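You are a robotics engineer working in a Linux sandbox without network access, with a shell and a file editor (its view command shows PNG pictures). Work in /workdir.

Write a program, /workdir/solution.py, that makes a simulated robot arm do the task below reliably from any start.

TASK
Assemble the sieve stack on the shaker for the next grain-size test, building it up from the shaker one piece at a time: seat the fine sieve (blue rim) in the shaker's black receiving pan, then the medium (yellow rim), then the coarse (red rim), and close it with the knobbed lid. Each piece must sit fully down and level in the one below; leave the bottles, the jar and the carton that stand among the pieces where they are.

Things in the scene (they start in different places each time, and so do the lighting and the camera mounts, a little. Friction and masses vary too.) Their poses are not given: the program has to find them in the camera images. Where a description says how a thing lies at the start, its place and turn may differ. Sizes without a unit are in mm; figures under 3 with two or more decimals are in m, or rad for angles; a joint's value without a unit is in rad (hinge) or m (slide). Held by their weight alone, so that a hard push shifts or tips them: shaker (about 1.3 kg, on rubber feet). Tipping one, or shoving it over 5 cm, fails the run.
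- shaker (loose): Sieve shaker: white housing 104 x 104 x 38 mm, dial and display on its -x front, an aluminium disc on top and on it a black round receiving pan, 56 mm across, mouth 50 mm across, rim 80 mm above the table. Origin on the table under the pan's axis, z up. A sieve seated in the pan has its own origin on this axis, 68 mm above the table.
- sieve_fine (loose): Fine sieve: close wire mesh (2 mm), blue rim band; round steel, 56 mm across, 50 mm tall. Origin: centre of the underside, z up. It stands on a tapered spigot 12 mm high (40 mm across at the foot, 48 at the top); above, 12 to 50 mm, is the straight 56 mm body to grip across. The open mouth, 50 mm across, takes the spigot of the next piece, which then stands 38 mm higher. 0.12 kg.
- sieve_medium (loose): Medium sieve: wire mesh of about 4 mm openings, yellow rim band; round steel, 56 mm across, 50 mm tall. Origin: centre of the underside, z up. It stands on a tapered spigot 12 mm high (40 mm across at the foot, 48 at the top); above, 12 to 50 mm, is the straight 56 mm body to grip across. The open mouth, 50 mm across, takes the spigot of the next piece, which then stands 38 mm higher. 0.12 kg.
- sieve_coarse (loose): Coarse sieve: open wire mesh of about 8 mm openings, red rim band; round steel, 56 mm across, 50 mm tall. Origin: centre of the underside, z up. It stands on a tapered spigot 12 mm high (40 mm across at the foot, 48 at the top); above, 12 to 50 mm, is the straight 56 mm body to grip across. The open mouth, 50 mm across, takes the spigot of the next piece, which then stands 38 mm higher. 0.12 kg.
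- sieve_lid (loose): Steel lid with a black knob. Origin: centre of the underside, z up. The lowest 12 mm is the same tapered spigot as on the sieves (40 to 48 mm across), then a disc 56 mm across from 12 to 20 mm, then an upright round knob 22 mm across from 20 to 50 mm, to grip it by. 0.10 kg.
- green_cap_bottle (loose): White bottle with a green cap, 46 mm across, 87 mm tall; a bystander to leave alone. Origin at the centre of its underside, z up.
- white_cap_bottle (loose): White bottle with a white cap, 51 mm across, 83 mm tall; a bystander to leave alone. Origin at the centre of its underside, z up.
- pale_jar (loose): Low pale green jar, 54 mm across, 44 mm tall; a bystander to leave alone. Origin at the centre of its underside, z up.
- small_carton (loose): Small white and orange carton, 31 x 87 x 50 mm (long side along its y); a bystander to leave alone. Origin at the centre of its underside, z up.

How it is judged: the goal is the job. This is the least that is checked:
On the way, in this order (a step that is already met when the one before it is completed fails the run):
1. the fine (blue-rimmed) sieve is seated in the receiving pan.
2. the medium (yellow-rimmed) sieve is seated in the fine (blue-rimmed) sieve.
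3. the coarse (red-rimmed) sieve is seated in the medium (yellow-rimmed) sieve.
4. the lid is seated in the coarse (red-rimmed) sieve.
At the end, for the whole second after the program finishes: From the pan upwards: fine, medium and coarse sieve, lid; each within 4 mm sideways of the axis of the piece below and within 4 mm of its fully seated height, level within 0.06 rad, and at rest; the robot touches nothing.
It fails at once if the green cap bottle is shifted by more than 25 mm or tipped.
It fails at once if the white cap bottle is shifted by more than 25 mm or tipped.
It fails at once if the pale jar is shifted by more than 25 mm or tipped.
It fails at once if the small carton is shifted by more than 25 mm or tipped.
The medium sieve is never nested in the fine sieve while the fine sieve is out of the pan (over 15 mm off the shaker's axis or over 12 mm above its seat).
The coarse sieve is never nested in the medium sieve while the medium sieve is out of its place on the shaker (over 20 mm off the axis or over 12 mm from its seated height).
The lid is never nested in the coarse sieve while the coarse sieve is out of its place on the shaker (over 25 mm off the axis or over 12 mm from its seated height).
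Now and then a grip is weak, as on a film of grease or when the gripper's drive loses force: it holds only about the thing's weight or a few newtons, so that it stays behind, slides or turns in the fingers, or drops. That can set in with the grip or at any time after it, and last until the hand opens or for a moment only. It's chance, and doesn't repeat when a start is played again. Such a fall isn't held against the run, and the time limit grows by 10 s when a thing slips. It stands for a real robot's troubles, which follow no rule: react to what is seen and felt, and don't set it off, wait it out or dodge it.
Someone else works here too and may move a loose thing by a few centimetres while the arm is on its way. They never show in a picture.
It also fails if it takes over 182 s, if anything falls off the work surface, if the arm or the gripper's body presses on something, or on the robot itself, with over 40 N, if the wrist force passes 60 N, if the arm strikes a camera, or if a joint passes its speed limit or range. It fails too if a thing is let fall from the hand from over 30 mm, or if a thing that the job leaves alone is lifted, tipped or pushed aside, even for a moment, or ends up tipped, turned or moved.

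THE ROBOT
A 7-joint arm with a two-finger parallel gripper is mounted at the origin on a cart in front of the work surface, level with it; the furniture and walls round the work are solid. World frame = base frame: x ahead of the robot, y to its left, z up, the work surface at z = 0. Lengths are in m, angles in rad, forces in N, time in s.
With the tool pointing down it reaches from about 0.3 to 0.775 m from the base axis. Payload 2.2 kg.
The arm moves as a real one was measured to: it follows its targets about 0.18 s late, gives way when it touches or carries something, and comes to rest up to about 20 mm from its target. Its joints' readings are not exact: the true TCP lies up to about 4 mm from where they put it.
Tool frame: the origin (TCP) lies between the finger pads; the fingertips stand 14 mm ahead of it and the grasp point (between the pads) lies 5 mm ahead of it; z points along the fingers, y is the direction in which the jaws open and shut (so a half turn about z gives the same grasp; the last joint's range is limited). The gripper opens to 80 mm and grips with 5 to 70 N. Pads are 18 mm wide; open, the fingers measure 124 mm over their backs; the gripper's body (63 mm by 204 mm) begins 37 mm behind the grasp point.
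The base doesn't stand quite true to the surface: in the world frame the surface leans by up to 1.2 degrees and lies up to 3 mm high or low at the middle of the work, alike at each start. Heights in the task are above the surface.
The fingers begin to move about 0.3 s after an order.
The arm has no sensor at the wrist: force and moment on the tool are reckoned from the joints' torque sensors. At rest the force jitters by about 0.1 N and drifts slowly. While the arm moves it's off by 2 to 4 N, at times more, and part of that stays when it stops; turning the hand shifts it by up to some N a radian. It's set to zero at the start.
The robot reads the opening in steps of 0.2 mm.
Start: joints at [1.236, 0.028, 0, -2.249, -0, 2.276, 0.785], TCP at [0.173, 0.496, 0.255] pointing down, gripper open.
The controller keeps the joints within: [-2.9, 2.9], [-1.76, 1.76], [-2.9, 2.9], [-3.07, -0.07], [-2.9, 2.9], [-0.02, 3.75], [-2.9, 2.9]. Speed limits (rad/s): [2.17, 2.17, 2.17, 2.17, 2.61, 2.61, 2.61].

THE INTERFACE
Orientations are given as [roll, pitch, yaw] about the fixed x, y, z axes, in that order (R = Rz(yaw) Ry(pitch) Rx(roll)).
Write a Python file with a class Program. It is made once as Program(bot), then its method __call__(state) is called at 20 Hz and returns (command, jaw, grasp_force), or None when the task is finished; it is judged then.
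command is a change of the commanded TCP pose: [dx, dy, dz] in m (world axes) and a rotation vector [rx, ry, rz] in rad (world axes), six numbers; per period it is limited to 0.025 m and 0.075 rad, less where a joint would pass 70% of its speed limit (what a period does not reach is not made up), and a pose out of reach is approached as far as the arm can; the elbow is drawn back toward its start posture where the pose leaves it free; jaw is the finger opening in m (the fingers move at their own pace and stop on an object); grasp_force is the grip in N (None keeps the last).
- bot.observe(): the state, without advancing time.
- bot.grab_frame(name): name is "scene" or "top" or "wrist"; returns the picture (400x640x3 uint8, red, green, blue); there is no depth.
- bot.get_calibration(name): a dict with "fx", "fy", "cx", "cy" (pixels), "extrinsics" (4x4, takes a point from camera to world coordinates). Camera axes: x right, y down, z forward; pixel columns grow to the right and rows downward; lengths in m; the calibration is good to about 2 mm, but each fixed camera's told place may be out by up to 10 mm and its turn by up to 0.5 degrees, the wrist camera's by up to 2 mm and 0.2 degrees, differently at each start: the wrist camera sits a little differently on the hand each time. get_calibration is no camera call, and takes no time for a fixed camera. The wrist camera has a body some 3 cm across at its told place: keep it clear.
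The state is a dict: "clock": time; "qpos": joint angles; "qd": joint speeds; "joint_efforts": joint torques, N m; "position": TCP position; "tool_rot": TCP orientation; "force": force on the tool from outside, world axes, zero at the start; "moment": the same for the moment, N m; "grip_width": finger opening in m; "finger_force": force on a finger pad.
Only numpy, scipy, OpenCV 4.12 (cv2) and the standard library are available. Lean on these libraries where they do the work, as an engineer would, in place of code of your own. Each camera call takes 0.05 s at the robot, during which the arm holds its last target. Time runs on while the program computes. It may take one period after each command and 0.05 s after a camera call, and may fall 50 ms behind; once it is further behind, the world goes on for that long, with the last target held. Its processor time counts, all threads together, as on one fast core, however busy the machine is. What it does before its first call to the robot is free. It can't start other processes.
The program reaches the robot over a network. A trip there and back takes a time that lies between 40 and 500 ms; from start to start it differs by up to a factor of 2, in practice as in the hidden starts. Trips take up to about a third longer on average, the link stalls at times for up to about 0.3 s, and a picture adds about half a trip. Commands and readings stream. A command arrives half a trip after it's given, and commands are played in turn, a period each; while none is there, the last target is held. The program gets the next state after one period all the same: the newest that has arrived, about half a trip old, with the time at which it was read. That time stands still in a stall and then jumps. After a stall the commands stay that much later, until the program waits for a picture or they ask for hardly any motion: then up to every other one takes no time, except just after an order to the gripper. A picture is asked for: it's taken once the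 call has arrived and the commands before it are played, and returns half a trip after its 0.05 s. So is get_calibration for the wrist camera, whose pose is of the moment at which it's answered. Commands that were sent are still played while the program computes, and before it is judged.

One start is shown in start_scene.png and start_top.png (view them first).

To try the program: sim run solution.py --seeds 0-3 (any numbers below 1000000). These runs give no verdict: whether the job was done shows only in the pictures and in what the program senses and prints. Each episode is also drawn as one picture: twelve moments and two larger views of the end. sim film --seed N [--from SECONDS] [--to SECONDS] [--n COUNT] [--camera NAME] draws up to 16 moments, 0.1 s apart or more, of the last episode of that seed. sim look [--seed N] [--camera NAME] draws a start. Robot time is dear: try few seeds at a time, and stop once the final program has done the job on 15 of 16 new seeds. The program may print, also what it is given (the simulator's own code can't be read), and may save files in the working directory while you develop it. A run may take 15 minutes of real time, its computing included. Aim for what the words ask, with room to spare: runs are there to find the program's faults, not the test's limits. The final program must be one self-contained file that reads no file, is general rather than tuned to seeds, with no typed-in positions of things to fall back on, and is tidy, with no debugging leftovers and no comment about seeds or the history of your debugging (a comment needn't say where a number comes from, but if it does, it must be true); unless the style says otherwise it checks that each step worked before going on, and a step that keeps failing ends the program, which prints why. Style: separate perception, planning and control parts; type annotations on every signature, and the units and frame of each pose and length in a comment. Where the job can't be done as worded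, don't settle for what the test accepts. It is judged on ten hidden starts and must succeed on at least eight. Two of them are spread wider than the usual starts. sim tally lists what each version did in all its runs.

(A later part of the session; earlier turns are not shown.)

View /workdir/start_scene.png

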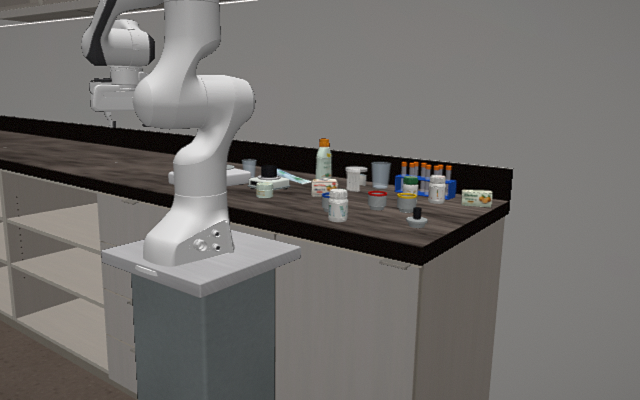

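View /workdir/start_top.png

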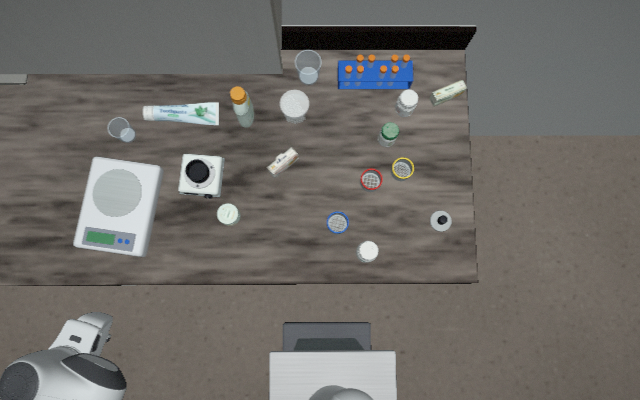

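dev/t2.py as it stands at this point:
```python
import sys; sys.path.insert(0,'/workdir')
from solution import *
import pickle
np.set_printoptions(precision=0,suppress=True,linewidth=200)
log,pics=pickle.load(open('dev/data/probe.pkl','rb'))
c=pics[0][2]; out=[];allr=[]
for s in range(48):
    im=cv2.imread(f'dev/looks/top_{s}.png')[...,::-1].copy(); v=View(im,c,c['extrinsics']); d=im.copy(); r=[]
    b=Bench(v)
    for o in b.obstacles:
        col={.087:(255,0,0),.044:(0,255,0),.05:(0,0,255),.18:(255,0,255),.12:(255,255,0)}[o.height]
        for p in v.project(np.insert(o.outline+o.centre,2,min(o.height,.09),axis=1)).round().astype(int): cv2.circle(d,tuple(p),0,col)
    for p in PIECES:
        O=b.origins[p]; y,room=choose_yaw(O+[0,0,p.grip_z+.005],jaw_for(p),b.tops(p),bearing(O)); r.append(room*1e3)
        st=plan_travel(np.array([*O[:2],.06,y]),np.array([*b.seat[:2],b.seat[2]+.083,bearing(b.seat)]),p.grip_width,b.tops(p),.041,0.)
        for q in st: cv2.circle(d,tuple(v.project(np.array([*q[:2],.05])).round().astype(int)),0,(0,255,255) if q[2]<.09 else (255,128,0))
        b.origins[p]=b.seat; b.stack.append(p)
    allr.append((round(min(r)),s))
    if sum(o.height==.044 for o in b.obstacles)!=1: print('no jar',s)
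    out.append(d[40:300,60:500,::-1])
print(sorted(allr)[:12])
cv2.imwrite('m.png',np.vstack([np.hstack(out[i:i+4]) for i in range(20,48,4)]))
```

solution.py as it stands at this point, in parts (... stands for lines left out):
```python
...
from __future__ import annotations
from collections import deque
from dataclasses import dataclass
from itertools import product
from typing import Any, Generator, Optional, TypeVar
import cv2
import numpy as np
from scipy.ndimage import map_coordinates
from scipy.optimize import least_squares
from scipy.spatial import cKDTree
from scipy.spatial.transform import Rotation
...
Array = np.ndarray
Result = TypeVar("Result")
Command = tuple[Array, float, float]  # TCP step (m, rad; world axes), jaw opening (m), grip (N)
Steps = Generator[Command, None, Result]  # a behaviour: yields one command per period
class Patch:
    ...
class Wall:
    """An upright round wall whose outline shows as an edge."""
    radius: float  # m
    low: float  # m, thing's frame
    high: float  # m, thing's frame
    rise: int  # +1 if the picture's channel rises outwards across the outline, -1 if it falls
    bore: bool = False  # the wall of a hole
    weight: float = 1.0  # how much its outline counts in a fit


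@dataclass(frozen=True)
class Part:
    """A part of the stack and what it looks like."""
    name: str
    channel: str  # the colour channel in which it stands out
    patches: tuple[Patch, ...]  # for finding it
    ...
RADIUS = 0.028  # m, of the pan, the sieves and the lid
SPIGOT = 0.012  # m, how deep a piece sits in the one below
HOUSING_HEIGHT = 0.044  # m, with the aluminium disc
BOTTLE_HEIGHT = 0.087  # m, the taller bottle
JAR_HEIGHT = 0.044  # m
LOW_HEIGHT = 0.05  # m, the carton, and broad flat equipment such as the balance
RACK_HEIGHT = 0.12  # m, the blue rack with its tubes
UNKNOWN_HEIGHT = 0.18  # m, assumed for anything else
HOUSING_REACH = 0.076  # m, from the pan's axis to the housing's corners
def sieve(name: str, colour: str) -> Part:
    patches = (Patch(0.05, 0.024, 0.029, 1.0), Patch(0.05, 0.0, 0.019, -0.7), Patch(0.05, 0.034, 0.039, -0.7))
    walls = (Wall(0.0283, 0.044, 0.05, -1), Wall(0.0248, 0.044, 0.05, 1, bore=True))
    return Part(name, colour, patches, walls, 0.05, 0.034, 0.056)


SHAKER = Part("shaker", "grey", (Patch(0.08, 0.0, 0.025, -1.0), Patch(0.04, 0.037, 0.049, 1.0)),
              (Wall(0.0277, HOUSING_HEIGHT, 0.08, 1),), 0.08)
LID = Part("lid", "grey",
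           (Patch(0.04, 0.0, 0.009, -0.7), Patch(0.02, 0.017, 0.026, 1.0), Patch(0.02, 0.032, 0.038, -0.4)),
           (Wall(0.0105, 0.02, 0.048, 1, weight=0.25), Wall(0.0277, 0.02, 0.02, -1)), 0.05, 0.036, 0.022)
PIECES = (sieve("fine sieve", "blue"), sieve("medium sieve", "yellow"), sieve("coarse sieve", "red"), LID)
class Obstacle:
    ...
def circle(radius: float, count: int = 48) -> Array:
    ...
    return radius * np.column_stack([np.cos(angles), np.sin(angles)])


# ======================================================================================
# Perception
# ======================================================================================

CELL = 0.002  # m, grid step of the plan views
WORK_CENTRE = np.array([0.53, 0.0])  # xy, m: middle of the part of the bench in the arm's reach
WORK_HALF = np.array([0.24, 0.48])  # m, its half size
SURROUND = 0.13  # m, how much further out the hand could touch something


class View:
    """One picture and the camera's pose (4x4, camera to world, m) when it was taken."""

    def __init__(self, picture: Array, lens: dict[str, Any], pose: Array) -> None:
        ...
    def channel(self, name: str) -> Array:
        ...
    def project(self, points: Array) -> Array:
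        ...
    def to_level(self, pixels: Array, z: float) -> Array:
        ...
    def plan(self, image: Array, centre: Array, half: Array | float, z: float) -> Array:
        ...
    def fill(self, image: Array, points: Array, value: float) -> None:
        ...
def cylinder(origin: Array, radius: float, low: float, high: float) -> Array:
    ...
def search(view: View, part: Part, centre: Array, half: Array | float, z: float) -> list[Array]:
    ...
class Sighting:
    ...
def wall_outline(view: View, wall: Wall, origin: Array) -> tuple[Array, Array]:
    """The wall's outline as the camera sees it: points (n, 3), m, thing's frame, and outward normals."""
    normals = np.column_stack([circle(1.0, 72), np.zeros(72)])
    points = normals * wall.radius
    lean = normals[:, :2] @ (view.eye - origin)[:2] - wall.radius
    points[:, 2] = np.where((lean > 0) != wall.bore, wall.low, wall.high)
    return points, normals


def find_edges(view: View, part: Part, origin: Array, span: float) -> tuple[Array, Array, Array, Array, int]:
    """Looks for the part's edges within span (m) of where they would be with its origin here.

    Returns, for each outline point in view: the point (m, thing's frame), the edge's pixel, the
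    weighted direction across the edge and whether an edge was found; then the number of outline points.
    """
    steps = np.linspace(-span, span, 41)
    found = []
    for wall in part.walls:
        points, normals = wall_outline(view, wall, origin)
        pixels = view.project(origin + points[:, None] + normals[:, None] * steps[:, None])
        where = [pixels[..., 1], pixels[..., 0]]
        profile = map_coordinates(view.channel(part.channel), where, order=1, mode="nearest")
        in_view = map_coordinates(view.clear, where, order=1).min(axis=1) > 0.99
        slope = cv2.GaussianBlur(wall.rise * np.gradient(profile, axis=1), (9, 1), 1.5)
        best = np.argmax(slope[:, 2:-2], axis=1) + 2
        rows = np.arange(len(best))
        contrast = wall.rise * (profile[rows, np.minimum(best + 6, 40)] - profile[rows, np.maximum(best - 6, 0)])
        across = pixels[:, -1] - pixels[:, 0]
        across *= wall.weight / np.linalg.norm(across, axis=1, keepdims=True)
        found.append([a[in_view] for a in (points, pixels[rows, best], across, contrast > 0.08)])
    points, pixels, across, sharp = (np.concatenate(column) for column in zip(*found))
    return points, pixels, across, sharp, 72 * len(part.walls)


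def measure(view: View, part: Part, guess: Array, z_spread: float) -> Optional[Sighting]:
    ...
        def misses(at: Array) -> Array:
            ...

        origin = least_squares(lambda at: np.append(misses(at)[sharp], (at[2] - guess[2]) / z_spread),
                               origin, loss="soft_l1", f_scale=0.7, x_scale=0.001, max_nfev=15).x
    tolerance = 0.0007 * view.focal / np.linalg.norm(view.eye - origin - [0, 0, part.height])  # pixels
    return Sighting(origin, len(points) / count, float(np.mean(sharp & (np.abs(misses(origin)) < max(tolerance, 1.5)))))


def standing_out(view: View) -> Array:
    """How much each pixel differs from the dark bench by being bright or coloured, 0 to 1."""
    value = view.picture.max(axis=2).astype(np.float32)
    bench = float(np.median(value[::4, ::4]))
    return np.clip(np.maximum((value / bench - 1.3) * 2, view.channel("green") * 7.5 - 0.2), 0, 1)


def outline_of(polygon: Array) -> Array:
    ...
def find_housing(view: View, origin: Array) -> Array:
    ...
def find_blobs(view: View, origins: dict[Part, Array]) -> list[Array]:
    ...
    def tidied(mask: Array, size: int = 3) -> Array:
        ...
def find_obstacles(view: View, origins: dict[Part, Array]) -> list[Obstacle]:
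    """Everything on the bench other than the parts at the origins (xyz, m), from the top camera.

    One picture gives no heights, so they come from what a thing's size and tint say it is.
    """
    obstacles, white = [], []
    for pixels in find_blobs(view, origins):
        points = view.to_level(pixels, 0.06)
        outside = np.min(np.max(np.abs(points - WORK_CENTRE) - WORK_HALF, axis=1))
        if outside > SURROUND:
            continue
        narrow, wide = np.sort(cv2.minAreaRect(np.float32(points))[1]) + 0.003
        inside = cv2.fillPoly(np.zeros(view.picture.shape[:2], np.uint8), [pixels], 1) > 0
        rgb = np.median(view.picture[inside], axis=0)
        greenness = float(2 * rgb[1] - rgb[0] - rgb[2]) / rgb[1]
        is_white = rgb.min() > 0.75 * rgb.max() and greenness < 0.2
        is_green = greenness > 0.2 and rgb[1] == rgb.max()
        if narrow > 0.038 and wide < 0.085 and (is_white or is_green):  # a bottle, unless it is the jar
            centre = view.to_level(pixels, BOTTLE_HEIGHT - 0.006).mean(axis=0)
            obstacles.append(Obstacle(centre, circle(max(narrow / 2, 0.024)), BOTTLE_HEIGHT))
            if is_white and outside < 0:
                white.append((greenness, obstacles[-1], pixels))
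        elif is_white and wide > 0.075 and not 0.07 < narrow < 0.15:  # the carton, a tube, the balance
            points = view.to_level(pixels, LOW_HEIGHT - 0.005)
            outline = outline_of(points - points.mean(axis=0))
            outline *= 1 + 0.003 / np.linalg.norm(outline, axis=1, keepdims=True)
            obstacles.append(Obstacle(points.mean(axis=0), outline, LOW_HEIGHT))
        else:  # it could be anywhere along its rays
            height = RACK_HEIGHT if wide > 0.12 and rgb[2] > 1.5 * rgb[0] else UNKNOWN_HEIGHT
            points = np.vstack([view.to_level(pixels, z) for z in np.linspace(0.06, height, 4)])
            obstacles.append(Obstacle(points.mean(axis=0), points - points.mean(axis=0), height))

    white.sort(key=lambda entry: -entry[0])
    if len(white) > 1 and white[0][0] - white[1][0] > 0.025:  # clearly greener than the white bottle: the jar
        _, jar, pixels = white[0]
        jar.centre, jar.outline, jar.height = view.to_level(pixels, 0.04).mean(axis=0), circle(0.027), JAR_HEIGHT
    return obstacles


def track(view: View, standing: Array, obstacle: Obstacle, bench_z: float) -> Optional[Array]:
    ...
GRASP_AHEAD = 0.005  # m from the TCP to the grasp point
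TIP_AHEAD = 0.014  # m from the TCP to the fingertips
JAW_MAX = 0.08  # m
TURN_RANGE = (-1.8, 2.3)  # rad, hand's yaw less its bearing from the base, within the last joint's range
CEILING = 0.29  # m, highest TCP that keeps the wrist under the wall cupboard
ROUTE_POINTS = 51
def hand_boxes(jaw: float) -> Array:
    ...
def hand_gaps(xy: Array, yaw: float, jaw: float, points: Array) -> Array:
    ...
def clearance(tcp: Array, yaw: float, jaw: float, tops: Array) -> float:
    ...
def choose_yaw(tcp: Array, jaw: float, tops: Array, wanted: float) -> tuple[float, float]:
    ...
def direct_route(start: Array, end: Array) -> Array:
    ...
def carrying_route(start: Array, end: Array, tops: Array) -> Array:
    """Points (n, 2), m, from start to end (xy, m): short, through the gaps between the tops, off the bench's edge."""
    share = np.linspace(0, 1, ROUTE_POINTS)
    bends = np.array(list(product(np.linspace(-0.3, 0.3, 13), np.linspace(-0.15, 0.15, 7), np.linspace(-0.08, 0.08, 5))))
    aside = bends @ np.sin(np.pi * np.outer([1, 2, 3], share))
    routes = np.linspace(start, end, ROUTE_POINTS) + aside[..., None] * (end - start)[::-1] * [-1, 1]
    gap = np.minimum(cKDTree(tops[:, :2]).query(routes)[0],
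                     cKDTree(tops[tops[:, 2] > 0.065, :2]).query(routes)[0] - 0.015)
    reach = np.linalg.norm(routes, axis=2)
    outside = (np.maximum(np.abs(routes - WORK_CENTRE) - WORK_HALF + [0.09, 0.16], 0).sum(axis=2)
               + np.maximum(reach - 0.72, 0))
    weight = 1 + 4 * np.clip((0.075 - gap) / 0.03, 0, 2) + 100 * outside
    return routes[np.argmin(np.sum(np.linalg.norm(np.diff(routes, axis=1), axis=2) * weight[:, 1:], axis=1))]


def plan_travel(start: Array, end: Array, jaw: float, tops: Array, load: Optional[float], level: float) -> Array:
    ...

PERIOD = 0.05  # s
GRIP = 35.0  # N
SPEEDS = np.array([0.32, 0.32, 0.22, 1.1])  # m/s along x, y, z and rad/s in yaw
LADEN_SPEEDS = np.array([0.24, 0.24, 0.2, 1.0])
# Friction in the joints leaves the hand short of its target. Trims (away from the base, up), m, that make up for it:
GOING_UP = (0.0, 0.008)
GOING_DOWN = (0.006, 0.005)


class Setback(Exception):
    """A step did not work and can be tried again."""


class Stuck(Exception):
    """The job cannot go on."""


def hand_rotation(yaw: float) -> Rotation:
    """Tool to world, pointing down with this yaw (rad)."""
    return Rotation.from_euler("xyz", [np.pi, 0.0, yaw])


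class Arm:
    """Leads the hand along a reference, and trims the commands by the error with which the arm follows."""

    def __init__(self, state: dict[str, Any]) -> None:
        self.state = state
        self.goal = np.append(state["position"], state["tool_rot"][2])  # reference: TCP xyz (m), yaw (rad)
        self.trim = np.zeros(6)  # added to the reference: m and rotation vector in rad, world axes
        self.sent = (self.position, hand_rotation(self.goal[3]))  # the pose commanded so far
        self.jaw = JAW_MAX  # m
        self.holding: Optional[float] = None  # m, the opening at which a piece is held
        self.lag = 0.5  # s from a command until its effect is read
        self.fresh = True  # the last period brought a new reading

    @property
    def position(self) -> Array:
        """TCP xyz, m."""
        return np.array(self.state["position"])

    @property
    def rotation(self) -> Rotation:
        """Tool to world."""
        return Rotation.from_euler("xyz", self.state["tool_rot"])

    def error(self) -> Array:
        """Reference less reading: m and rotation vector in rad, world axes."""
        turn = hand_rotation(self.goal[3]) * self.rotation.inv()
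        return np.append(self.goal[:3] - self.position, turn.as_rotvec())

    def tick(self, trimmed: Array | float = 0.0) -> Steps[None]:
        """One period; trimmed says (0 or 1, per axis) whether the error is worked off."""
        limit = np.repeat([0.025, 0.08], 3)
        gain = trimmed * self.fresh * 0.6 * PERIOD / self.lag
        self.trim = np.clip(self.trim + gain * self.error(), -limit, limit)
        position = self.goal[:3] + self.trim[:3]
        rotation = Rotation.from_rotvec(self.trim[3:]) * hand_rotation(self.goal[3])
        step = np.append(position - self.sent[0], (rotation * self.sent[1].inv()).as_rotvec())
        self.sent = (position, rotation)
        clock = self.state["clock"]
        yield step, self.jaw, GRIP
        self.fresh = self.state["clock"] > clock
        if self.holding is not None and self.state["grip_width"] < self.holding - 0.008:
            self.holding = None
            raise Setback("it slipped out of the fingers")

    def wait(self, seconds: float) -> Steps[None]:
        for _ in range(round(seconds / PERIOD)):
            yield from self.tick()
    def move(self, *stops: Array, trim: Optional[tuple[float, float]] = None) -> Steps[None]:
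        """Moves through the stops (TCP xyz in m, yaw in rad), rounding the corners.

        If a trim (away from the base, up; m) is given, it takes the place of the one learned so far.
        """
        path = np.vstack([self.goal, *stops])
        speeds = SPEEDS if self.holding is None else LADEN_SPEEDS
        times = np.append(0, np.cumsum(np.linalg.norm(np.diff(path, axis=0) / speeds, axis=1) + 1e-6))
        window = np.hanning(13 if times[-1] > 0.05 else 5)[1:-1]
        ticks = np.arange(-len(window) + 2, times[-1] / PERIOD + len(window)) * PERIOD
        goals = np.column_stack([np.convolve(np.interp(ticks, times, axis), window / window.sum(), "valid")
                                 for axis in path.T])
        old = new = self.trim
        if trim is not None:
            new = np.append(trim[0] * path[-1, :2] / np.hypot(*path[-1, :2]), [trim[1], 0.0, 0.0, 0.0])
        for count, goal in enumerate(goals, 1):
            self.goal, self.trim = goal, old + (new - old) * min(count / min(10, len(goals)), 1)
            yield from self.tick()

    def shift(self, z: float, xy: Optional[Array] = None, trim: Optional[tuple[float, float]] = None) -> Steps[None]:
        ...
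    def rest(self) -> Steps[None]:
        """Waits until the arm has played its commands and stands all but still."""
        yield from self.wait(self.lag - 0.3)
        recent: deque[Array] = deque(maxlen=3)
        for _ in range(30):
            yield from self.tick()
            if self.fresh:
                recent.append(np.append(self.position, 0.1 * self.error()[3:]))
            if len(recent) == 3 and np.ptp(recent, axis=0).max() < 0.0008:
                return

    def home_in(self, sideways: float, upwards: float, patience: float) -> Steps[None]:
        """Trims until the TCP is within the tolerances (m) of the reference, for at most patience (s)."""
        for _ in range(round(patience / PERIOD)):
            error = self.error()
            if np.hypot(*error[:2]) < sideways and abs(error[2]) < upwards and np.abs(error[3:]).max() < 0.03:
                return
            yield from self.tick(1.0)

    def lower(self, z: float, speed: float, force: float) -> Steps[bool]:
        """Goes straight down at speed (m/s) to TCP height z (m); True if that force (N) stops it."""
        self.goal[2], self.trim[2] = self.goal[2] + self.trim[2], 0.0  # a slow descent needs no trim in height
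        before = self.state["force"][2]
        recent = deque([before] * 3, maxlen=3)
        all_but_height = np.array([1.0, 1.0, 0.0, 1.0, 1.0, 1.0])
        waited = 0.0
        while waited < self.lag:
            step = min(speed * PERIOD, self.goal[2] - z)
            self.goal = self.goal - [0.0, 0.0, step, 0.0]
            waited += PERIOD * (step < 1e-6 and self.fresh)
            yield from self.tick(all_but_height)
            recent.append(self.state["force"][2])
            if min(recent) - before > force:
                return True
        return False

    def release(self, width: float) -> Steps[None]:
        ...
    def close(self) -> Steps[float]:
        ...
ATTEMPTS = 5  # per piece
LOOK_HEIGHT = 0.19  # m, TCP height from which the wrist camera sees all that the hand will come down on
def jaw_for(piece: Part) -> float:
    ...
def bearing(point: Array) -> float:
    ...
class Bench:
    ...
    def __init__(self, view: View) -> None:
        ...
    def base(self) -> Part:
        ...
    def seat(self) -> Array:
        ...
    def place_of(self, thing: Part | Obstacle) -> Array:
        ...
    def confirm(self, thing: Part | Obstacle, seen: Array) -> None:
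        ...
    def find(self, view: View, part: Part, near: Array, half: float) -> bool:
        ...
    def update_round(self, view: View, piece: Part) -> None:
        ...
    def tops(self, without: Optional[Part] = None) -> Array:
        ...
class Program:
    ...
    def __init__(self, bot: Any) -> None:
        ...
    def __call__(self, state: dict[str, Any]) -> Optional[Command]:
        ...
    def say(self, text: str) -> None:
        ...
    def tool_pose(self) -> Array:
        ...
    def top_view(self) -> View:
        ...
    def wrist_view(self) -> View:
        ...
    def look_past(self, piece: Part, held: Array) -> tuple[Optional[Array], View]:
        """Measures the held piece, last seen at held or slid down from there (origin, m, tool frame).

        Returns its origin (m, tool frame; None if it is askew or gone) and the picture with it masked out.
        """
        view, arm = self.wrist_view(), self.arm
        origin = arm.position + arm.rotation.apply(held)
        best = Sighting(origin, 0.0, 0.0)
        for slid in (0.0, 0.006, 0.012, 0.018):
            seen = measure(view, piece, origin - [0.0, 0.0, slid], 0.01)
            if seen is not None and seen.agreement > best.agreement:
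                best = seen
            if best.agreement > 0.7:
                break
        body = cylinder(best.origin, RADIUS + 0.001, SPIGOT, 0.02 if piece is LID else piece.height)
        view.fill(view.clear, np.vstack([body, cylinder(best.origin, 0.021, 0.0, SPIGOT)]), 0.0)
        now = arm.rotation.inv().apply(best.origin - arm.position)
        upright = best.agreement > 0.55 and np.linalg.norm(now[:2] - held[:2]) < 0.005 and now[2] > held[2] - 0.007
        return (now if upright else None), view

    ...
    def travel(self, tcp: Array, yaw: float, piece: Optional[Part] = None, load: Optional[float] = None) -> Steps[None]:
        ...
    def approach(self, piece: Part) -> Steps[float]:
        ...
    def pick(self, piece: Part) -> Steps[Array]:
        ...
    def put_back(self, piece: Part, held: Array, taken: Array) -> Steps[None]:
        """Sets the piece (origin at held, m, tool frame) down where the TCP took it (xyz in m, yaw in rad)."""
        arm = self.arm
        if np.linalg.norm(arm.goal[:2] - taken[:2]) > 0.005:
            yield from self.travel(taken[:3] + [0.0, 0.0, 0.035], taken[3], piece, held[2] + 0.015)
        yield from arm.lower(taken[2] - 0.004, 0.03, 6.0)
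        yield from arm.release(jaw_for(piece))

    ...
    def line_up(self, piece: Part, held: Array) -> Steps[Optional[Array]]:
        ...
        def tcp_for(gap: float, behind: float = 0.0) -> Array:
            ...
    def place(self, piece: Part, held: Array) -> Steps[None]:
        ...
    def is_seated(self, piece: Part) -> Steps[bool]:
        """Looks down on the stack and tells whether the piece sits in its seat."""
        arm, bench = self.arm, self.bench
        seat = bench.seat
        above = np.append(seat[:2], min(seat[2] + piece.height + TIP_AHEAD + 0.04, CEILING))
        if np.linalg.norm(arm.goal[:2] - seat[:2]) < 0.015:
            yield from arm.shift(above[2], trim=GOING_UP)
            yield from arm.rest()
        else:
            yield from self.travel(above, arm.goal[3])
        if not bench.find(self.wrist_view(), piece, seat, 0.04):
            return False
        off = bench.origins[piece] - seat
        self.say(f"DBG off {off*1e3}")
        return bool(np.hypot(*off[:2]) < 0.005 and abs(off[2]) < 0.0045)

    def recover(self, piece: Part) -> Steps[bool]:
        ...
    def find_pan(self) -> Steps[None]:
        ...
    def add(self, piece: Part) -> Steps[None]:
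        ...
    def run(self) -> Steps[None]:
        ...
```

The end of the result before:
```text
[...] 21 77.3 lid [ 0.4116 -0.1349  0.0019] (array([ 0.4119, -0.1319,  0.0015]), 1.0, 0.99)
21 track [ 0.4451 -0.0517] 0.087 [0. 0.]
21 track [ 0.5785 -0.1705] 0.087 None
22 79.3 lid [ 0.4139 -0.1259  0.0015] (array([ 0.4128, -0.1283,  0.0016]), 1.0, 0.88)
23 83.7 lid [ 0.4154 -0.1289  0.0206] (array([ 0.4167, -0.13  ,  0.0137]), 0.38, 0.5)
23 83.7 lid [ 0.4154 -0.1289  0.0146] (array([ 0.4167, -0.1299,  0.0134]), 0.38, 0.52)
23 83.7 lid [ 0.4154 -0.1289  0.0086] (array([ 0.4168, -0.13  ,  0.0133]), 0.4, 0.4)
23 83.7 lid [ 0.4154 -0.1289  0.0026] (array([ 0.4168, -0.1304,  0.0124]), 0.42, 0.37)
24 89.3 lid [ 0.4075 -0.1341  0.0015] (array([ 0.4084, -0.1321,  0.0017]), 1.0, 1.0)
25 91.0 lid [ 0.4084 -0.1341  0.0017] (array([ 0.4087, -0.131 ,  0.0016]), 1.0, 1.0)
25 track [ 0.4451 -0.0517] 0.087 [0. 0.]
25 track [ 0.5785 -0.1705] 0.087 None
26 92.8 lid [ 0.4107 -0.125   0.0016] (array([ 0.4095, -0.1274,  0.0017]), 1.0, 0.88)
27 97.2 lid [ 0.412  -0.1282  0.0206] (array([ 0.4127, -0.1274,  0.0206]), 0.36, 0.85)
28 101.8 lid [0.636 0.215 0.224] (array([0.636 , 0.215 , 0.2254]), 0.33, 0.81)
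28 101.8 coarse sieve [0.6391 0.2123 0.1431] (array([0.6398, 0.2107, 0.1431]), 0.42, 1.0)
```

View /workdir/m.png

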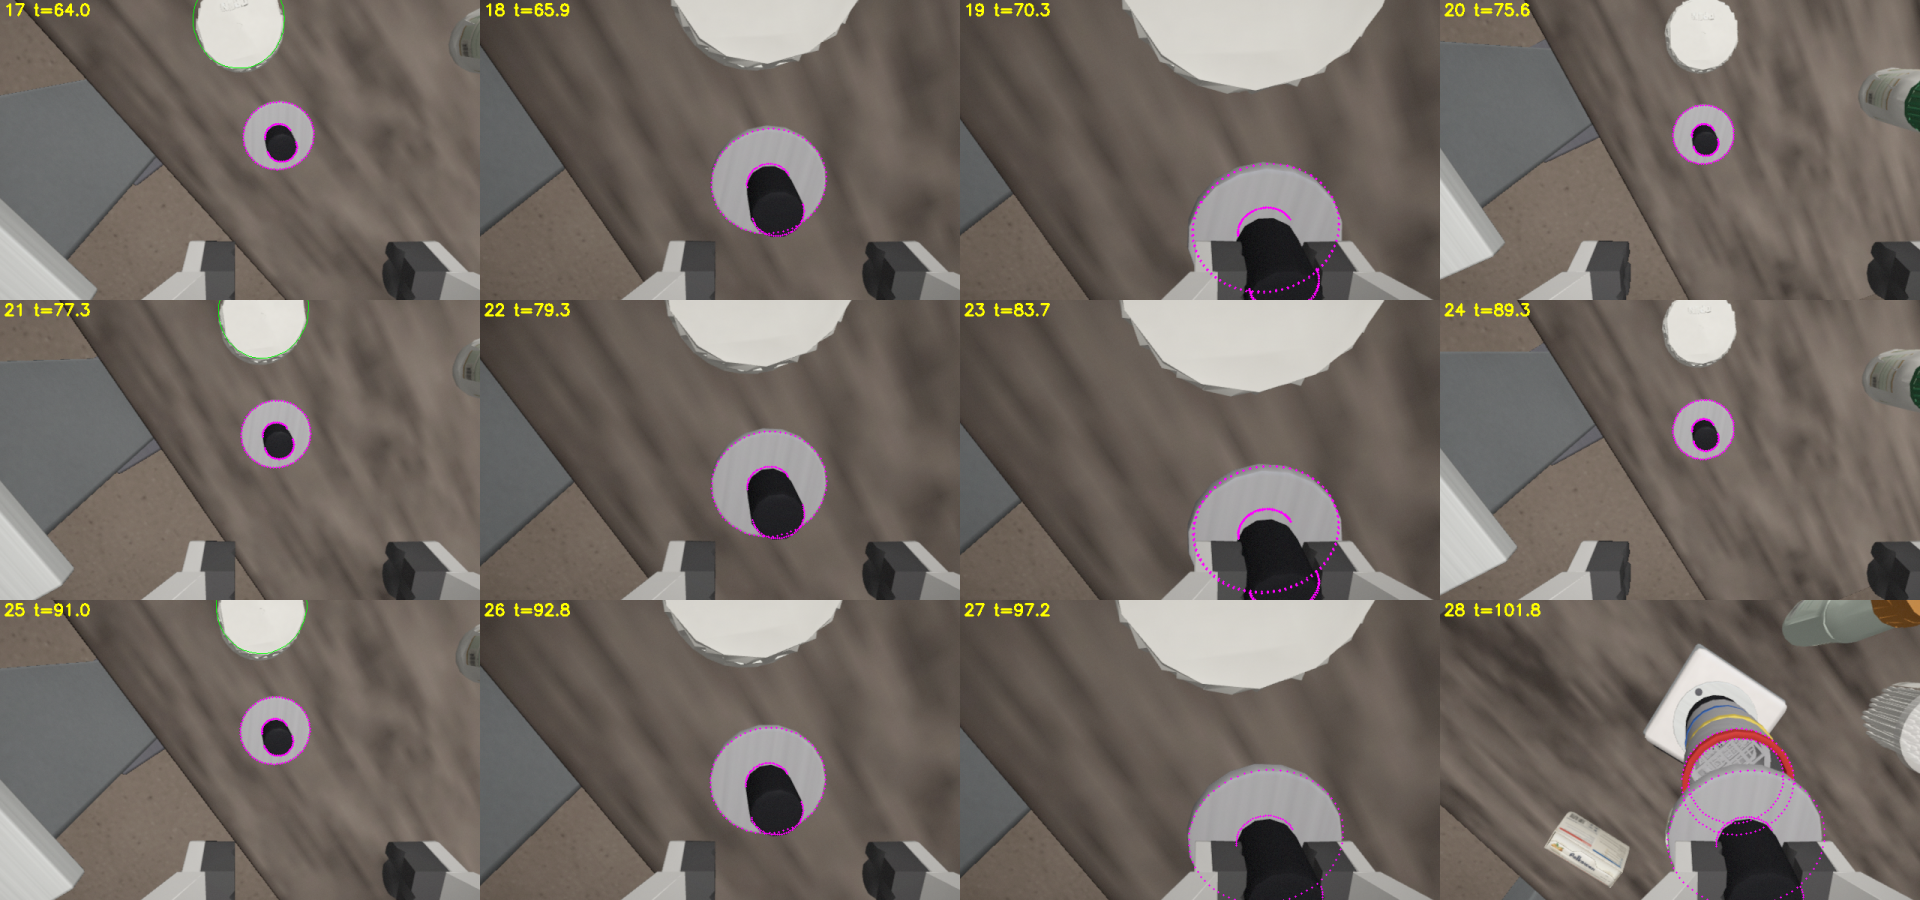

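```bash
cd /workdir; python3 - <<'E'
s=open('solution.py').read()
def rep(a,b):
    global s
    assert s.count(a)==1,(s.count(a),a)
    s=s.replace(a,b)
def between(a,b,new):
    global s
    i=s.index(a); j=s.index(b,i); s=s[:i]+new+s[j:]
rep("    weight: float = 1.0  # how much its outline counts in a fit\n","    weight: float = 1.0  # how much its outline counts in a fit\n    shaded: bool = False  # depending on the light, the edge that shows may be the wall's top instead\n")
rep("(Wall(0.0105, 0.02, 0.048, 1, weight=0.25), Wall(0.0277, 0.02, 0.02, -1))","(Wall(0.0103, 0.02, 0.048, 1, weight=0.5), Wall(0.0277, SPIGOT, 0.02, -1, shaded=True))")
between("def find_edges","def standing_out",'''def find_edges(view: View, part: Part, origin: Array, span: float) -> tuple[Array, Array, Array, Array]:
    """Looks for the part's edges within span (m) of where they would be with its origin here (xyz, m).

    Returns, for each outline point in view: the two places it may have (m, thing's frame), the
    edge's pixel, the weighted direction across the edge, and whether the edge is sharp.
    """
    steps = np.linspace(-span, span, 41)
    found = []
    for wall in part.walls:
        points, normals = wall_outline(view, wall, origin)
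        places = np.stack([points, points], axis=1)
        if wall.shaded:
            places[:, 1, 2] = wall.high
        pixels = view.project(origin + places.mean(axis=1, keepdims=True) + normals[:, None] * steps[:, None])
        where = [pixels[..., 1], pixels[..., 0]]
        profile = wall.rise * map_coordinates(view.channel(part.channel), where, order=1, mode="nearest")
        in_view = map_coordinates(view.clear, where, order=1).min(axis=1) > 0.99
        slope = cv2.GaussianBlur(np.gradient(profile, axis=1), (9, 1), 1.5)
        rows, best = np.arange(len(points)), np.argmax(slope[:, 2:-2], axis=1) + 2
        contrast = profile[rows, np.minimum(best + 6, 40)] - profile[rows, np.maximum(best - 6, 0)]
        across = pixels[:, -1] - pixels[:, 0]
        across *= wall.weight / np.linalg.norm(across, axis=1, keepdims=True)
        found.append([column[in_view] for column in (places, pixels[rows, best], across, contrast > 0.07)])
    places, pixels, across, sharp = (np.concatenate(column) for column in zip(*found))
    return places, pixels, across, sharp


def measure(view: View, part: Part, guess: Array, z_spread: float) -> Optional[Sighting]:
    """Fits the upright part's outline to the picture, from a guess of its origin (xyz, m).

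    The height comes from the outline's size, held to the guess within about z_spread (m).
    """
    def misses(at: Array) -> Array:
        """Distance (pixels) of each edge from the outline with the origin at this point (xyz, m)."""
        both = np.sum((view.project(at + places) - pixels[:, None]) * across[:, None], axis=2)
        return np.where(np.abs(both[:, 0]) < np.abs(both[:, 1]), both[:, 0], both[:, 1])

    origin = guess
    for span in (0.005, 0.0035, 0.0028):
        places, pixels, across, sharp = find_edges(view, part, origin, span)
        if sharp.sum() < 12:
            return None
        origin = least_squares(lambda at: np.append(misses(at)[sharp], (at[2] - guess[2]) / z_spread),
                               origin, loss="soft_l1", f_scale=0.7, x_scale=0.001, max_nfev=15).x
    distance = np.linalg.norm(view.eye - origin - [0.0, 0.0, part.height])
    fitting = sharp & (np.abs(misses(origin)) < max(0.0006 * view.focal / distance, 1.5))
    return Sighting(origin, len(places) / (OUTLINE_POINTS * len(part.walls)), float(fitting.mean()))


''')
rep("np.column_stack([circle(1.0, 72), np.zeros(72)])","np.insert(circle(1.0, OUTLINE_POINTS), 2, 0.0, axis=1)")
rep("CELL = 0.002  # m, grid step of the plan views\n","CELL = 0.002  # m, grid step of the plan views\nOUTLINE_POINTS = 72  # per wall\n")
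rep("RACK_HEIGHT if wide > 0.12 and rgb[2]","RACK_HEIGHT if rgb[2]")
rep("WORK_HALF = np.array([0.24, 0.48])","WORK_HALF = np.array([0.24, 0.52])")
rep("WORK_HALF + [0.09, 0.16]","WORK_HALF + [0.1, 0.2]")
rep("np.hypot(*off[:2]) < 0.005","np.hypot(*off[:2]) < 0.008")
rep("arm.lower(taken[2] - 0.004, 0.03, 6.0)","arm.lower(taken[2] - 0.004, 0.03, 10.0)")

# trim in position and yaw only
between("class Arm:","    def wait(",'''class Arm:
    """Leads the hand, pointing down, along a reference, and trims the commands by the arm's error in following it."""

    def __init__(self, state: dict[str, Any]) -> None:
        self.state = state
        self.goal = np.append(state["position"], state["tool_rot"][2])  # the reference: TCP xyz (m), yaw (rad)
        self.trim = np.zeros(4)  # added to the reference: xyz (m), yaw (rad)
        self.sent = self.goal.copy()  # commanded so far: TCP xyz (m), yaw (rad)
        self.jaw = JAW_MAX  # m
        self.holding: Optional[float] = None  # m, the opening at which a piece is held
        self.lag = 0.6  # s from a command until its effect is read
        self.fresh = True  # the last period brought a new reading

    @property
    def position(self) -> Array:
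        """TCP xyz, m."""
        return np.array(self.state["position"])

    @property
    def rotation(self) -> Rotation:
        """Tool to world."""
        return Rotation.from_euler("xyz", self.state["tool_rot"])

    def error(self) -> Array:
        """Reference less reading: xyz (m), yaw (rad)."""
        turn = hand_rotation(self.goal[3]) * self.rotation.inv()
        return np.append(self.goal[:3] - self.position, turn.as_rotvec()[2])

    def tick(self, trimmed: Array | float = 0.0) -> Steps[None]:
        """One period; trimmed says (0 or 1, per axis) whether the error is worked off."""
        gain = trimmed * self.fresh * 0.55 * PERIOD / self.lag
        self.trim = np.clip(self.trim + gain * self.error(), -TRIM_LIMIT, TRIM_LIMIT)
        step, self.sent = self.goal + self.trim - self.sent, self.goal + self.trim
        clock = self.state["clock"]
        yield np.array([*step[:3], 0.0, 0.0, step[3]]), self.jaw, GRIP
        self.fresh = self.state["clock"] > clock
        if self.holding is not None and self.state["grip_width"] < self.holding - 0.008:
            self.holding = None
            raise Setback("it slipped out of the fingers")

''')
rep("GOING_DOWN = (0.006, 0.005)\n","GOING_DOWN = (0.006, 0.005)\nTRIM_LIMIT = np.array([0.025, 0.025, 0.025, 0.08])  # m, m, m, rad\n")
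rep("[trim[1], 0.0, 0.0, 0.0])","[trim[1], 0.0])")
rep("recent.append(np.append(self.position, 0.1 * self.error()[3:]))","recent.append(self.error() * [1.0, 1.0, 1.0, 0.1])")
rep("np.abs(error[3:]).max() < 0.03","abs(error[3]) < 0.03")
rep("np.array([1.0, 1.0, 0.0, 1.0, 1.0, 1.0])","np.array([1.0, 1.0, 0.0, 1.0])")
open('solution.py','w').write(s)
E
python3 dev/t2.py
cat > dev/t6.py <<'E'
import sys,pickle,glob; sys.path.insert(0,'/workdir')
from solution import *
np.set_printoptions(precision=1,suppress=True,linewidth=220)
def mkview(R,i):
    im,l,T,st=R['views'][i]; v=View(im,l,T); tool=np.eye(4); tool[:3,:3]=Rotation.from_euler('xyz',st['tool_rot']).as_matrix(); tool[:3,3]=st['position']
    gap=st['grip_width']/2-.002
    for side in (-1,1):
        c=np.array([[x,side*y,z,1.] for x in(-.012,.012) for y,z in((gap,.016),(gap+.018,.016),(gap,-.02),(gap+.03,-.02))]); v.fill(v.clear,(c@tool.T)[:,:3],0.)
    return v,tool,st
P={p.name:p for p in (SHAKER,*PIECES)}
for f in sorted(glob.glob('dev/data/r*.pkl')):
    R=pickle.load(open(f,'rb')); seen=set(); o=[]; low=1
    for k,n,g,m in R['meas']:
        if (k,n) in seen or not m: continue
        seen.add((k,n)); v,T,st=mkview(R,k); held=st['finger_force']>5
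        if n!='lid':
            if m['agreement']>.9 and m['share']>.6:
                a=measure(v,P[n],g,.01)
                if abs(a.origin-m['origin']).max()>.001 or a.agreement<.85: print('  CHANGED',n,k,(a.origin-m['origin'])*1e3,a.agreement)
            continue
        a=measure(v,LID,g,.01)
        if held: o.append(f"H{T[:3,:3].T@(a.origin-T[:3,3])*1e3}{a.agreement:.2f}(was {(T[:3,:3].T@(m['origin']-T[:3,3]))[2]*1e3:.0f})")
        elif m['agreement']>.62: o.append(f"dz{(a.origin-m['origin'])[2]*1e3:.1f}/{a.agreement:.2f}")
    print(f[-8:-4],' '.join(o)[:330])
E
python3 dev/t6.py
```

```text
no jar 20
[(5, 40), (10, 24), (16, 37), (17, 5), (17, 14), (17, 20), (19, 4), (19, 36), (20, 11), (20, 35), (21, 29), (22, 13)]
  CHANGED shaker 4 [0.4 0.2 1.4] 0.8055555555555556
r001 dz-0.3/1.00 dz4.3/1.00 dz3.6/0.86 H[ 0.   1.1 37.4]1.00(was 35) H[-0.2  0.5 37.1]1.00(was 35) H[ 0.6  0.5 36.9]0.93(was 35) dz3.3/0.95
1003 dz-0.4/1.00 dz0.3/1.00 dz1.1/0.88 dz-0.1/1.00 dz-0.2/1.00 dz0.6/0.89 dz-0.1/1.00 dz0.0/1.00 dz0.6/0.92 dz-0.4/1.00 dz0.0/1.00 dz0.5/0.92
  CHANGED shaker 4 [0.4 0.3 1.5] 1.0
1610 
2461 dz-0.3/1.00 dz0.1/0.94 H[ 2.2 -0.4 39.1]1.00(was 40) H[ 2.  -0.2 39.2]1.00(was 40) dz-2.6/0.88
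2664 dz-2.0/0.92 dz-2.5/1.00 dz-0.5/0.94 H[ 0.2 -0.3 41.9]1.00(was 51) dz-3.1/1.00 dz-1.9/1.00 dz-0.5/0.94 H[-0.1 -0.4 41.7]1.00(was 51) dz-3.1/1.00 dz-2.8/1.00 dz-0.5/0.94 H[-0.3 -0.4 42.3]1.00(was 44) H[-0.7  0.  42.8]0.96(was 42) dz-0.6/0.94
3502 dz-0.2/1.00 dz0.1/0.94 H[ 1.2 -0.7 40.3]1.00(was 41) H[ 0.7 -0.3 40.7]0.98(was 41) dz0.0/1.00 dz-0.0/1.00 dz0.2/0.97 dz0.4/0.89 H[-2.  -0.4 36.1]0.95(was 36) H[-2.  -0.4 36.1]1.00(was 35) dz0.2/0.93
4933 dz-0.2/1.00 dz-0.2/1.00 dz-2.1/0.86 H[ 1.1 -0.4 39.7]1.00(was 40) H[ 0.7  0.4 40.5]0.98(was 41) dz-2.8/0.93
  CHANGED shaker 4 [-0.2  0.4  1.6] 0.9861111111111112
5009 dz-0.7/0.93
5611 dz0.1/1.00 dz0.5/0.93 dz-0.1/1.00 dz0.1/1.00 dz-1.7/0.79 H[ 0.5  0.1 41.4]1.00(was 42) H[ 0.6 -0.2 41.5]1.00(was 41) dz-2.7/0.94
  CHANGED shaker 4 [0.3 0.3 1.4] 0.9444444444444444
6658 dz-1.3/1.00 dz-2.5/0.81 H[ 0.3 -1.6 39.5]1.00(was 36) H[ 0.8 -1.1 40.4]1.00(was 36) H[ 0.9 -1.5 40. ]0.98(was 36) dz-0.4/0.95
6688 dz0.1/1.00 dz0.6/0.89 H[ 0.8  0.9 39. ]1.00(was 39) H[ 1.5  1.3 39.6]1.00(was 40) dz0.1/0.96
  CHANGED shaker 4 [-0.1  0.3  1.7] 1.0
7270 dz-2.0/1.00 dz-1.6/1.00 dz-1.9/1.00 dz-0.2/0.86 H[-3.8  2.8 45.7]0.76(was 38) H[ 0.2 -0.2 41. ]1.00(was 37) H[ 0.4 -0.1 41. ]0.98(was 38) dz-0.9/0.94
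7505 dz0.4/0.94 dz-0.1/0.93 dz0.2/1.00 dz0.7/0.89 H[-0.9 -1.3 40.7]1.00(was 41) H[-0.7 -1.3 40.7]0.96(was 41) dz0.3/0.95
8047 dz-0.7/1.00 dz-0.0/1.00 dz0.6/0.89 H[ 1.2 -0.9 38.4]1.00(was 38) H[ 1.9 -0.8 39. ]0.98(was 39) dz0.5/0.94
8548 
8641 dz-0.4/1.00 dz-1.6/0.80 H[ 0.3  0.1 41.9]1.00(was 42) H[ 0.4  0.2 42.3]0.96(was 42) dz0.1/1.00
9055 dz0.0/1.00 dz0.5/0.91 H[ 0.8 -1.7 38.8]1.00(was 39) H[ 0.8 -1.4 39.2]0.96(was 39) dz-0.1/1.00
9349 dz0.2/1.00 dz1.0/0.88 H[ 0.1  0.6 38.6]1.00(was 39) H[ 0.5  0.4 39. ]0.95(was 39) dz0.1/0.97
9607 dz0.2/1.00 dz-1.2/0.74 H[-0.6  0.5 40.4]1.00(was 40) H[-0.8  0.2 40.5]0.93(was 40)
```

```bash
cd /workdir; python3 - <<'E'
s=open('solution.py').read()
def rep(a,b):
    global s
    assert s.count(a)==1,(s.count(a),a)
    s=s.replace(a,b)
rep("np.where(np.abs(both[:, 0]) < np.abs(both[:, 1]), both[:, 0], both[:, 1])","np.where(np.abs(both[:, 0]) + 1.5 < np.abs(both[:, 1]), both[:, 0], both[:, 1])")
rep("for slid in (0.0, 0.006, 0.012, 0.018):","for slid in (0.0, -0.003, 0.005, 0.011, 0.017):")
rep("if best.agreement > 0.7:","if best.agreement > 0.9:")
rep("abs(off[2]) < 0.0045)","-0.007 < off[2] < 0.004)")
open('solution.py','w').write(s)
E
python3 dev/t6.py | grep -v CHANGED | cut -c1-250
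cat > dev/drop.py <<'E'

# development only: injected faults
_R=Program
class Program(_R):
    done=None
    def __call__(s,st):
        r=super().__call__(st)
        if r is None: return r
        if s.done is None:
            s.done={}; s.rng=np.random.default_rng(zlib.crc32(REC['views'][0][0].tobytes())); s.until=-1
            s.plan=dict(zip(s.rng.permutation(4)+1,['low','seat','belief']))
            print(s.plan)
        n=len(s.bench.stack); kind=s.plan.get(n); a=s.arm
        if a.holding and n not in s.done:
            p=a.goal; d=np.linalg.norm(p[:2]-s.bench.seat[:2]); moved=np.linalg.norm(p[:2]-s.bench.origins[PIECES[n-1]][:2])
            if (kind=='low' and moved>.02 and p[2]<.085) or (kind=='seat' and np.linalg.norm(st['position'][:2]-s.bench.seat[:2])<.005 and abs(st['qd']).max()<.05):
                s.done[n]=1; s.until=st['clock']+.3; print('INJECT',kind,round(st['clock'],1),st['position']*1e3)
            if kind=='belief':
                s.done[n]=1; t=s.rng.uniform(0,6.3); s.bench.origins[s.bench.base]=s.bench.origins[s.bench.base]+.035*np.array([np.cos(t),np.sin(t),0]); print('INJECT belief',t)
        if st['clock']<s.until and a.holding: return r[0],a.holding+0.004,r[2]
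        return r
E
python3 dev/mk.py dev/drop.py; sim run dev/rec.py --seeds 6,7,8,45
```

```text
r001 dz-1.0/1.00 dz4.3/1.00 dz3.7/0.86 H[-4.6  4.2 43.7]0.67(was 35) H[-0.1  0.5 37. ]1.00(was 35) H[ 0.5  0.5 37.1]0.93(was 35) dz3.3/0.95
1003 dz-0.7/1.00 dz0.4/1.00 dz1.1/0.88 dz0.1/1.00 dz-0.0/1.00 dz0.6/0.89 dz0.0/1.00 dz0.0/1.00 dz0.6/0.92 dz0.0/1.00 dz0.1/1.00 dz0.5/0.92
1610 
2461 dz-0.3/1.00 dz0.1/0.94 H[ 2.2 -0.4 39.1]1.00(was 40) H[ 2.  -0.2 39.1]1.00(was 40) dz-0.1/0.93
2664 dz-2.5/0.92 dz-0.3/0.99 dz-0.4/0.94 H[ 0.2 -0.3 41.9]1.00(was 51) dz-0.0/1.00 dz-0.2/0.99 dz-0.5/0.94 H[-0.1 -0.4 41.6]1.00(was 51) dz-0.4/1.00 dz-0.3/1.00 dz-0.5/0.94 H[-0.3 -0.4 42.2]1.00(was 44) H[-0.6  0.  42.8]0.96(was 42) dz-0.5/0.92
3502 dz-0.2/1.00 dz0.1/0.94 H[ 1.2 -0.7 40.2]1.00(was 41) H[ 0.7 -0.3 40.8]0.98(was 41) dz0.1/1.00 dz0.1/1.00 dz0.2/0.97 dz0.6/0.90 H[-2.  -0.4 36.1]0.95(was 36) H[-2.  -0.4 36.1]1.00(was 35) dz0.3/0.92
4933 dz-0.2/1.00 dz-0.1/1.00 dz0.1/0.94 H[ 1.1 -0.4 39.7]1.00(was 40) H[ 0.7  0.4 40.5]0.98(was 41) dz-0.0/0.98
5009 dz-0.6/0.93
5611 dz0.1/1.00 dz0.6/0.93 dz0.1/1.00 dz0.2/1.00 dz0.7/0.91 H[ 0.5  0.1 41.5]1.00(was 42) H[ 0.5 -0.2 41.5]1.00(was 41) dz0.0/0.99
6658 dz-1.2/1.00 dz0.0/0.91 H[ 0.3 -1.6 39.6]1.00(was 36) H[ 0.7 -1.1 40.6]1.00(was 36) H[ 0.9 -1.5 40. ]0.98(was 36) dz-0.4/0.94
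6688 dz0.2/1.00 dz0.6/0.89 H[ 0.8  0.9 39. ]1.00(was 39) H[ 1.5  1.3 39.6]1.00(was 40) dz0.2/0.96
7270 dz-2.0/1.00 dz-1.5/1.00 dz-1.8/1.00 dz-0.2/0.86 H[-3.8  2.8 45.7]0.71(was 38) H[ 0.2 -0.2 41. ]1.00(was 37) H[ 0.4 -0.1 41.1]0.98(was 38) dz-0.8/0.95
7505 dz0.3/0.94 dz-0.3/0.93 dz0.2/1.00 dz0.7/0.89 H[-0.9 -1.3 40.7]1.00(was 41) H[-0.8 -1.3 40.8]0.96(was 41) dz0.3/0.95
8047 dz-2.4/1.00 dz0.1/1.00 dz0.7/0.87 H[ 1.2 -0.9 38.4]1.00(was 38) H[ 1.9 -0.8 39.1]0.98(was 39) dz0.4/0.95
8548 
8641 dz-0.0/1.00 dz0.4/0.93 H[ 0.3  0.1 41.9]1.00(was 42) H[ 0.4  0.1 42.2]0.96(was 42) dz0.1/0.99
9055 dz0.1/1.00 dz0.5/0.91 H[ 0.8 -1.7 38.8]1.00(was 39) H[ 0.8 -1.4 39.2]0.96(was 39) dz-0.0/1.00
9349 dz0.3/1.00 dz1.0/0.88 H[ 0.1  0.6 38.7]1.00(was 39) H[ 0.6  0.4 38.9]0.95(was 39) dz0.1/0.97
9607 dz0.3/1.00 dz-1.2/0.74 H[-0.7  0.5 40.6]1.00(was 40) H[-0.8  0.2 40.5]0.93(was 40)
seed 6: ran (104.39 s, 1.62 s of it while the program computed)
  peaks (forces smoothed over 0.04 s; joint_speed as a share of its limit): {'wrist_N': 6.49, 'joint_speed': 0.45}
  printed:
    {np.int64(2): 'low', np.int64(1): 'seat', np.int64(3): 'belief'}
    INJECT seat 18.1 [637.2 328.  155.7]
    low finger force 18.8 9.27433729483937
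      19.5 s  fine sieve: it slipped out of the fingers
      23.4 s  DBG off [0.4 1.9 1.7]
      23.4 s  fine sieve seated
    INJECT low 34.7 [ 551.1 -322.2   64.3]
    low finger force 35.3 18.959234068992146
      35.8 s  medium sieve: it slipped out of the fingers
      56.8 s  DBG held [-1.5  1.  41.3] high -0.6 err [ 0.1 -0.8 -7.4]
      59.3 s  DBG off [ 0.9 -0.3 -0.1]
      59.3 s  medium sieve seated
    INJECT belief 3.3391770397021707
      71.8 s  the medium sieve is not where it was seen
      79.2 s  DBG held [-0.8  0.7 40.8] high -0.7 err [-1.  -1.  -7.3]
      81.7 s  DBG off [-0.9  0.7 -0.9]
      81.7 s  coarse sieve seated
     100.2 s  DBG held [ 0.4  0.5 42. ] high 1.2 err [-3.2 -2.  -9.2]
     102.9 s  DBG off [ 1.8 -1.  -0.9]
     102.9 s  lid seated
    min gaps [(12, 2, 11.3), (13, 2, 13.1), (17, 3, 51.4)] held s 37.4 high s 10.1
    saved /workdir/dev/data/r5009.pkl lag 0.6000000000000001
seed 7: ran (101.67 s, 1.45 s of it while the program computed)
  peaks (forces smoothed over 0.04 s; joint_speed as a share of its limit): {'wrist_N': 9.54, 'joint_speed': 0.45}
  printed:
    {np.int64(2): 'low', np.int64(4): 'seat', np.int64(3): 'belief'}
      24.6 s  DBG held [-0.6 -0.5 38.3] high 1.6 err [ 1.  -1.4 -9.6]
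      27.0 s  DBG off [0.6 0.3 0.9]
      27.0 s  fine sieve seated
    INJECT low 37.5 [ 417.4 -314.6   64.4]
    low finger force 38.0 19.509720117494
      38.5 s  medium sieve: it slipped out of the fingers
      59.5 s  DBG held [-2.  -0.5 41.7] high 0.1 err [ 0.3 -1.8 -8.1]
      61.9 s  DBG off [0.1 0.4 0.3]
      61.9 s  medium sieve seated
    INJECT belief 5.766346241722913
      74.4 s  the medium sieve is not where it was seen
      81.3 s  DBG held [-0.8 -0.5 42.4] high -0.8 err [-1.8 -1.8 -7.2]
      83.7 s  DBG off [1.7 1.1 1.6]
      83.7 s  coarse sieve seated
    INJECT seat 96.1 [529.3 282.1 267.8]
    low finger force 96.6 19.08731613377313
      97.1 s  lid: it slipped out of the fingers
     100.2 s  DBG off [-1.8  0.7  0.6]
     100.2 s  lid seated
    min gaps [(16, 1, 93.9), (19, 3, 16.5), (20, 0, 84.9)] held s 36.3 high s 9.1
    saved /workdir/dev/data/r8548.pkl lag 0.6000000000000001
seed 8: ran (30.48 s, 0.71 s of it while the program computed)
  peaks (forces smoothed over 0.04 s; joint_speed as a share of its limit): {'wrist_N': 8.37, 'joint_speed': 0.37}; upsets: ['sieve_fine was moved 16 mm at 6.6 s']
  printed:
    {np.int64(3): 'low', np.int64(1): 'seat', np.int64(4): 'belief'}
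    INJECT seat 18.1 [473.9  80.8 150.5]
    low finger force 18.8 0.0
      19.5 s  fine sieve: it slipped out of the fingers
      28.6 s  giving up: the fine sieve is nowhere to be seen standing upright
    min gaps [(20, 3, 17.4), (24, 1, 11.9)] held s 5.3 high s 1.2
    saved /workdir/dev/data/r1610.pkl lag 0.6334
seed 45: ran (110.06 s, 1.84 s of it while the program computed)
  peaks (forces smoothed over 0.04 s; joint_speed as a share of its limit): {'wrist_N': 5.95, 'joint_speed': 0.42}
  printed:
    {np.int64(2): 'low', np.int64(4): 'seat', np.int64(1): 'belief'}
    INJECT belief 2.7597575143406154
      16.4 s  the shaker is not where it was seen
      23.4 s  DBG held [-1.7 -0.7 41.2] high -0.5 err [ 1.3 -0.9 -7.5]
      25.8 s  DBG off [0.7 0.5 1.2]
      25.8 s  fine sieve seated
    low finger force 34.2 16.23664464779722
    INJECT low 36.1 [ 635.9 -316.1   62.1]
      37.1 s  medium sieve: it slipped out of the fingers
      52.3 s  medium sieve: the grip is weak
      70.5 s  DBG held [-1.1  0.5 40.5] high -1.0 err [-0.  -1.5 -7. ]
      72.8 s  DBG off [ 0.3  0.7 -0.2]
      72.8 s  medium sieve seated
      88.3 s  DBG held [-1.5  0.9 41.7] high -0.5 err [-1.4 -0.2 -7.5]
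      90.7 s  DBG off [-0.3  1.4 -0.2]
      90.7 s  coarse sieve seated
    INJECT seat 104.4 [635.9 215.5 265. ]
    low finger force 105.0 19.568076902261282
     105.7 s  lid: it slipped out of the fingers
     108.5 s  DBG off [ 1.4 -1.2  0.3]
     108.5 s  lid seated
    min gaps [(12, 1, 65.3), (14, 2, 97.8), (14, 2, 98.6)] held s 36.4 high s 6.9
    saved /workdir/dev/data/r2664.pkl lag 0.575
seed 6 drawn, picture: /workdir/pics/film_27_6.png
seed 7 drawn, picture: /workdir/pics/film_27_7.png
seed 8 drawn, picture: /workdir/pics/film_27_8.png
seed 45 drawn, picture: /workdir/pics/film_27_45.png
4 run
```

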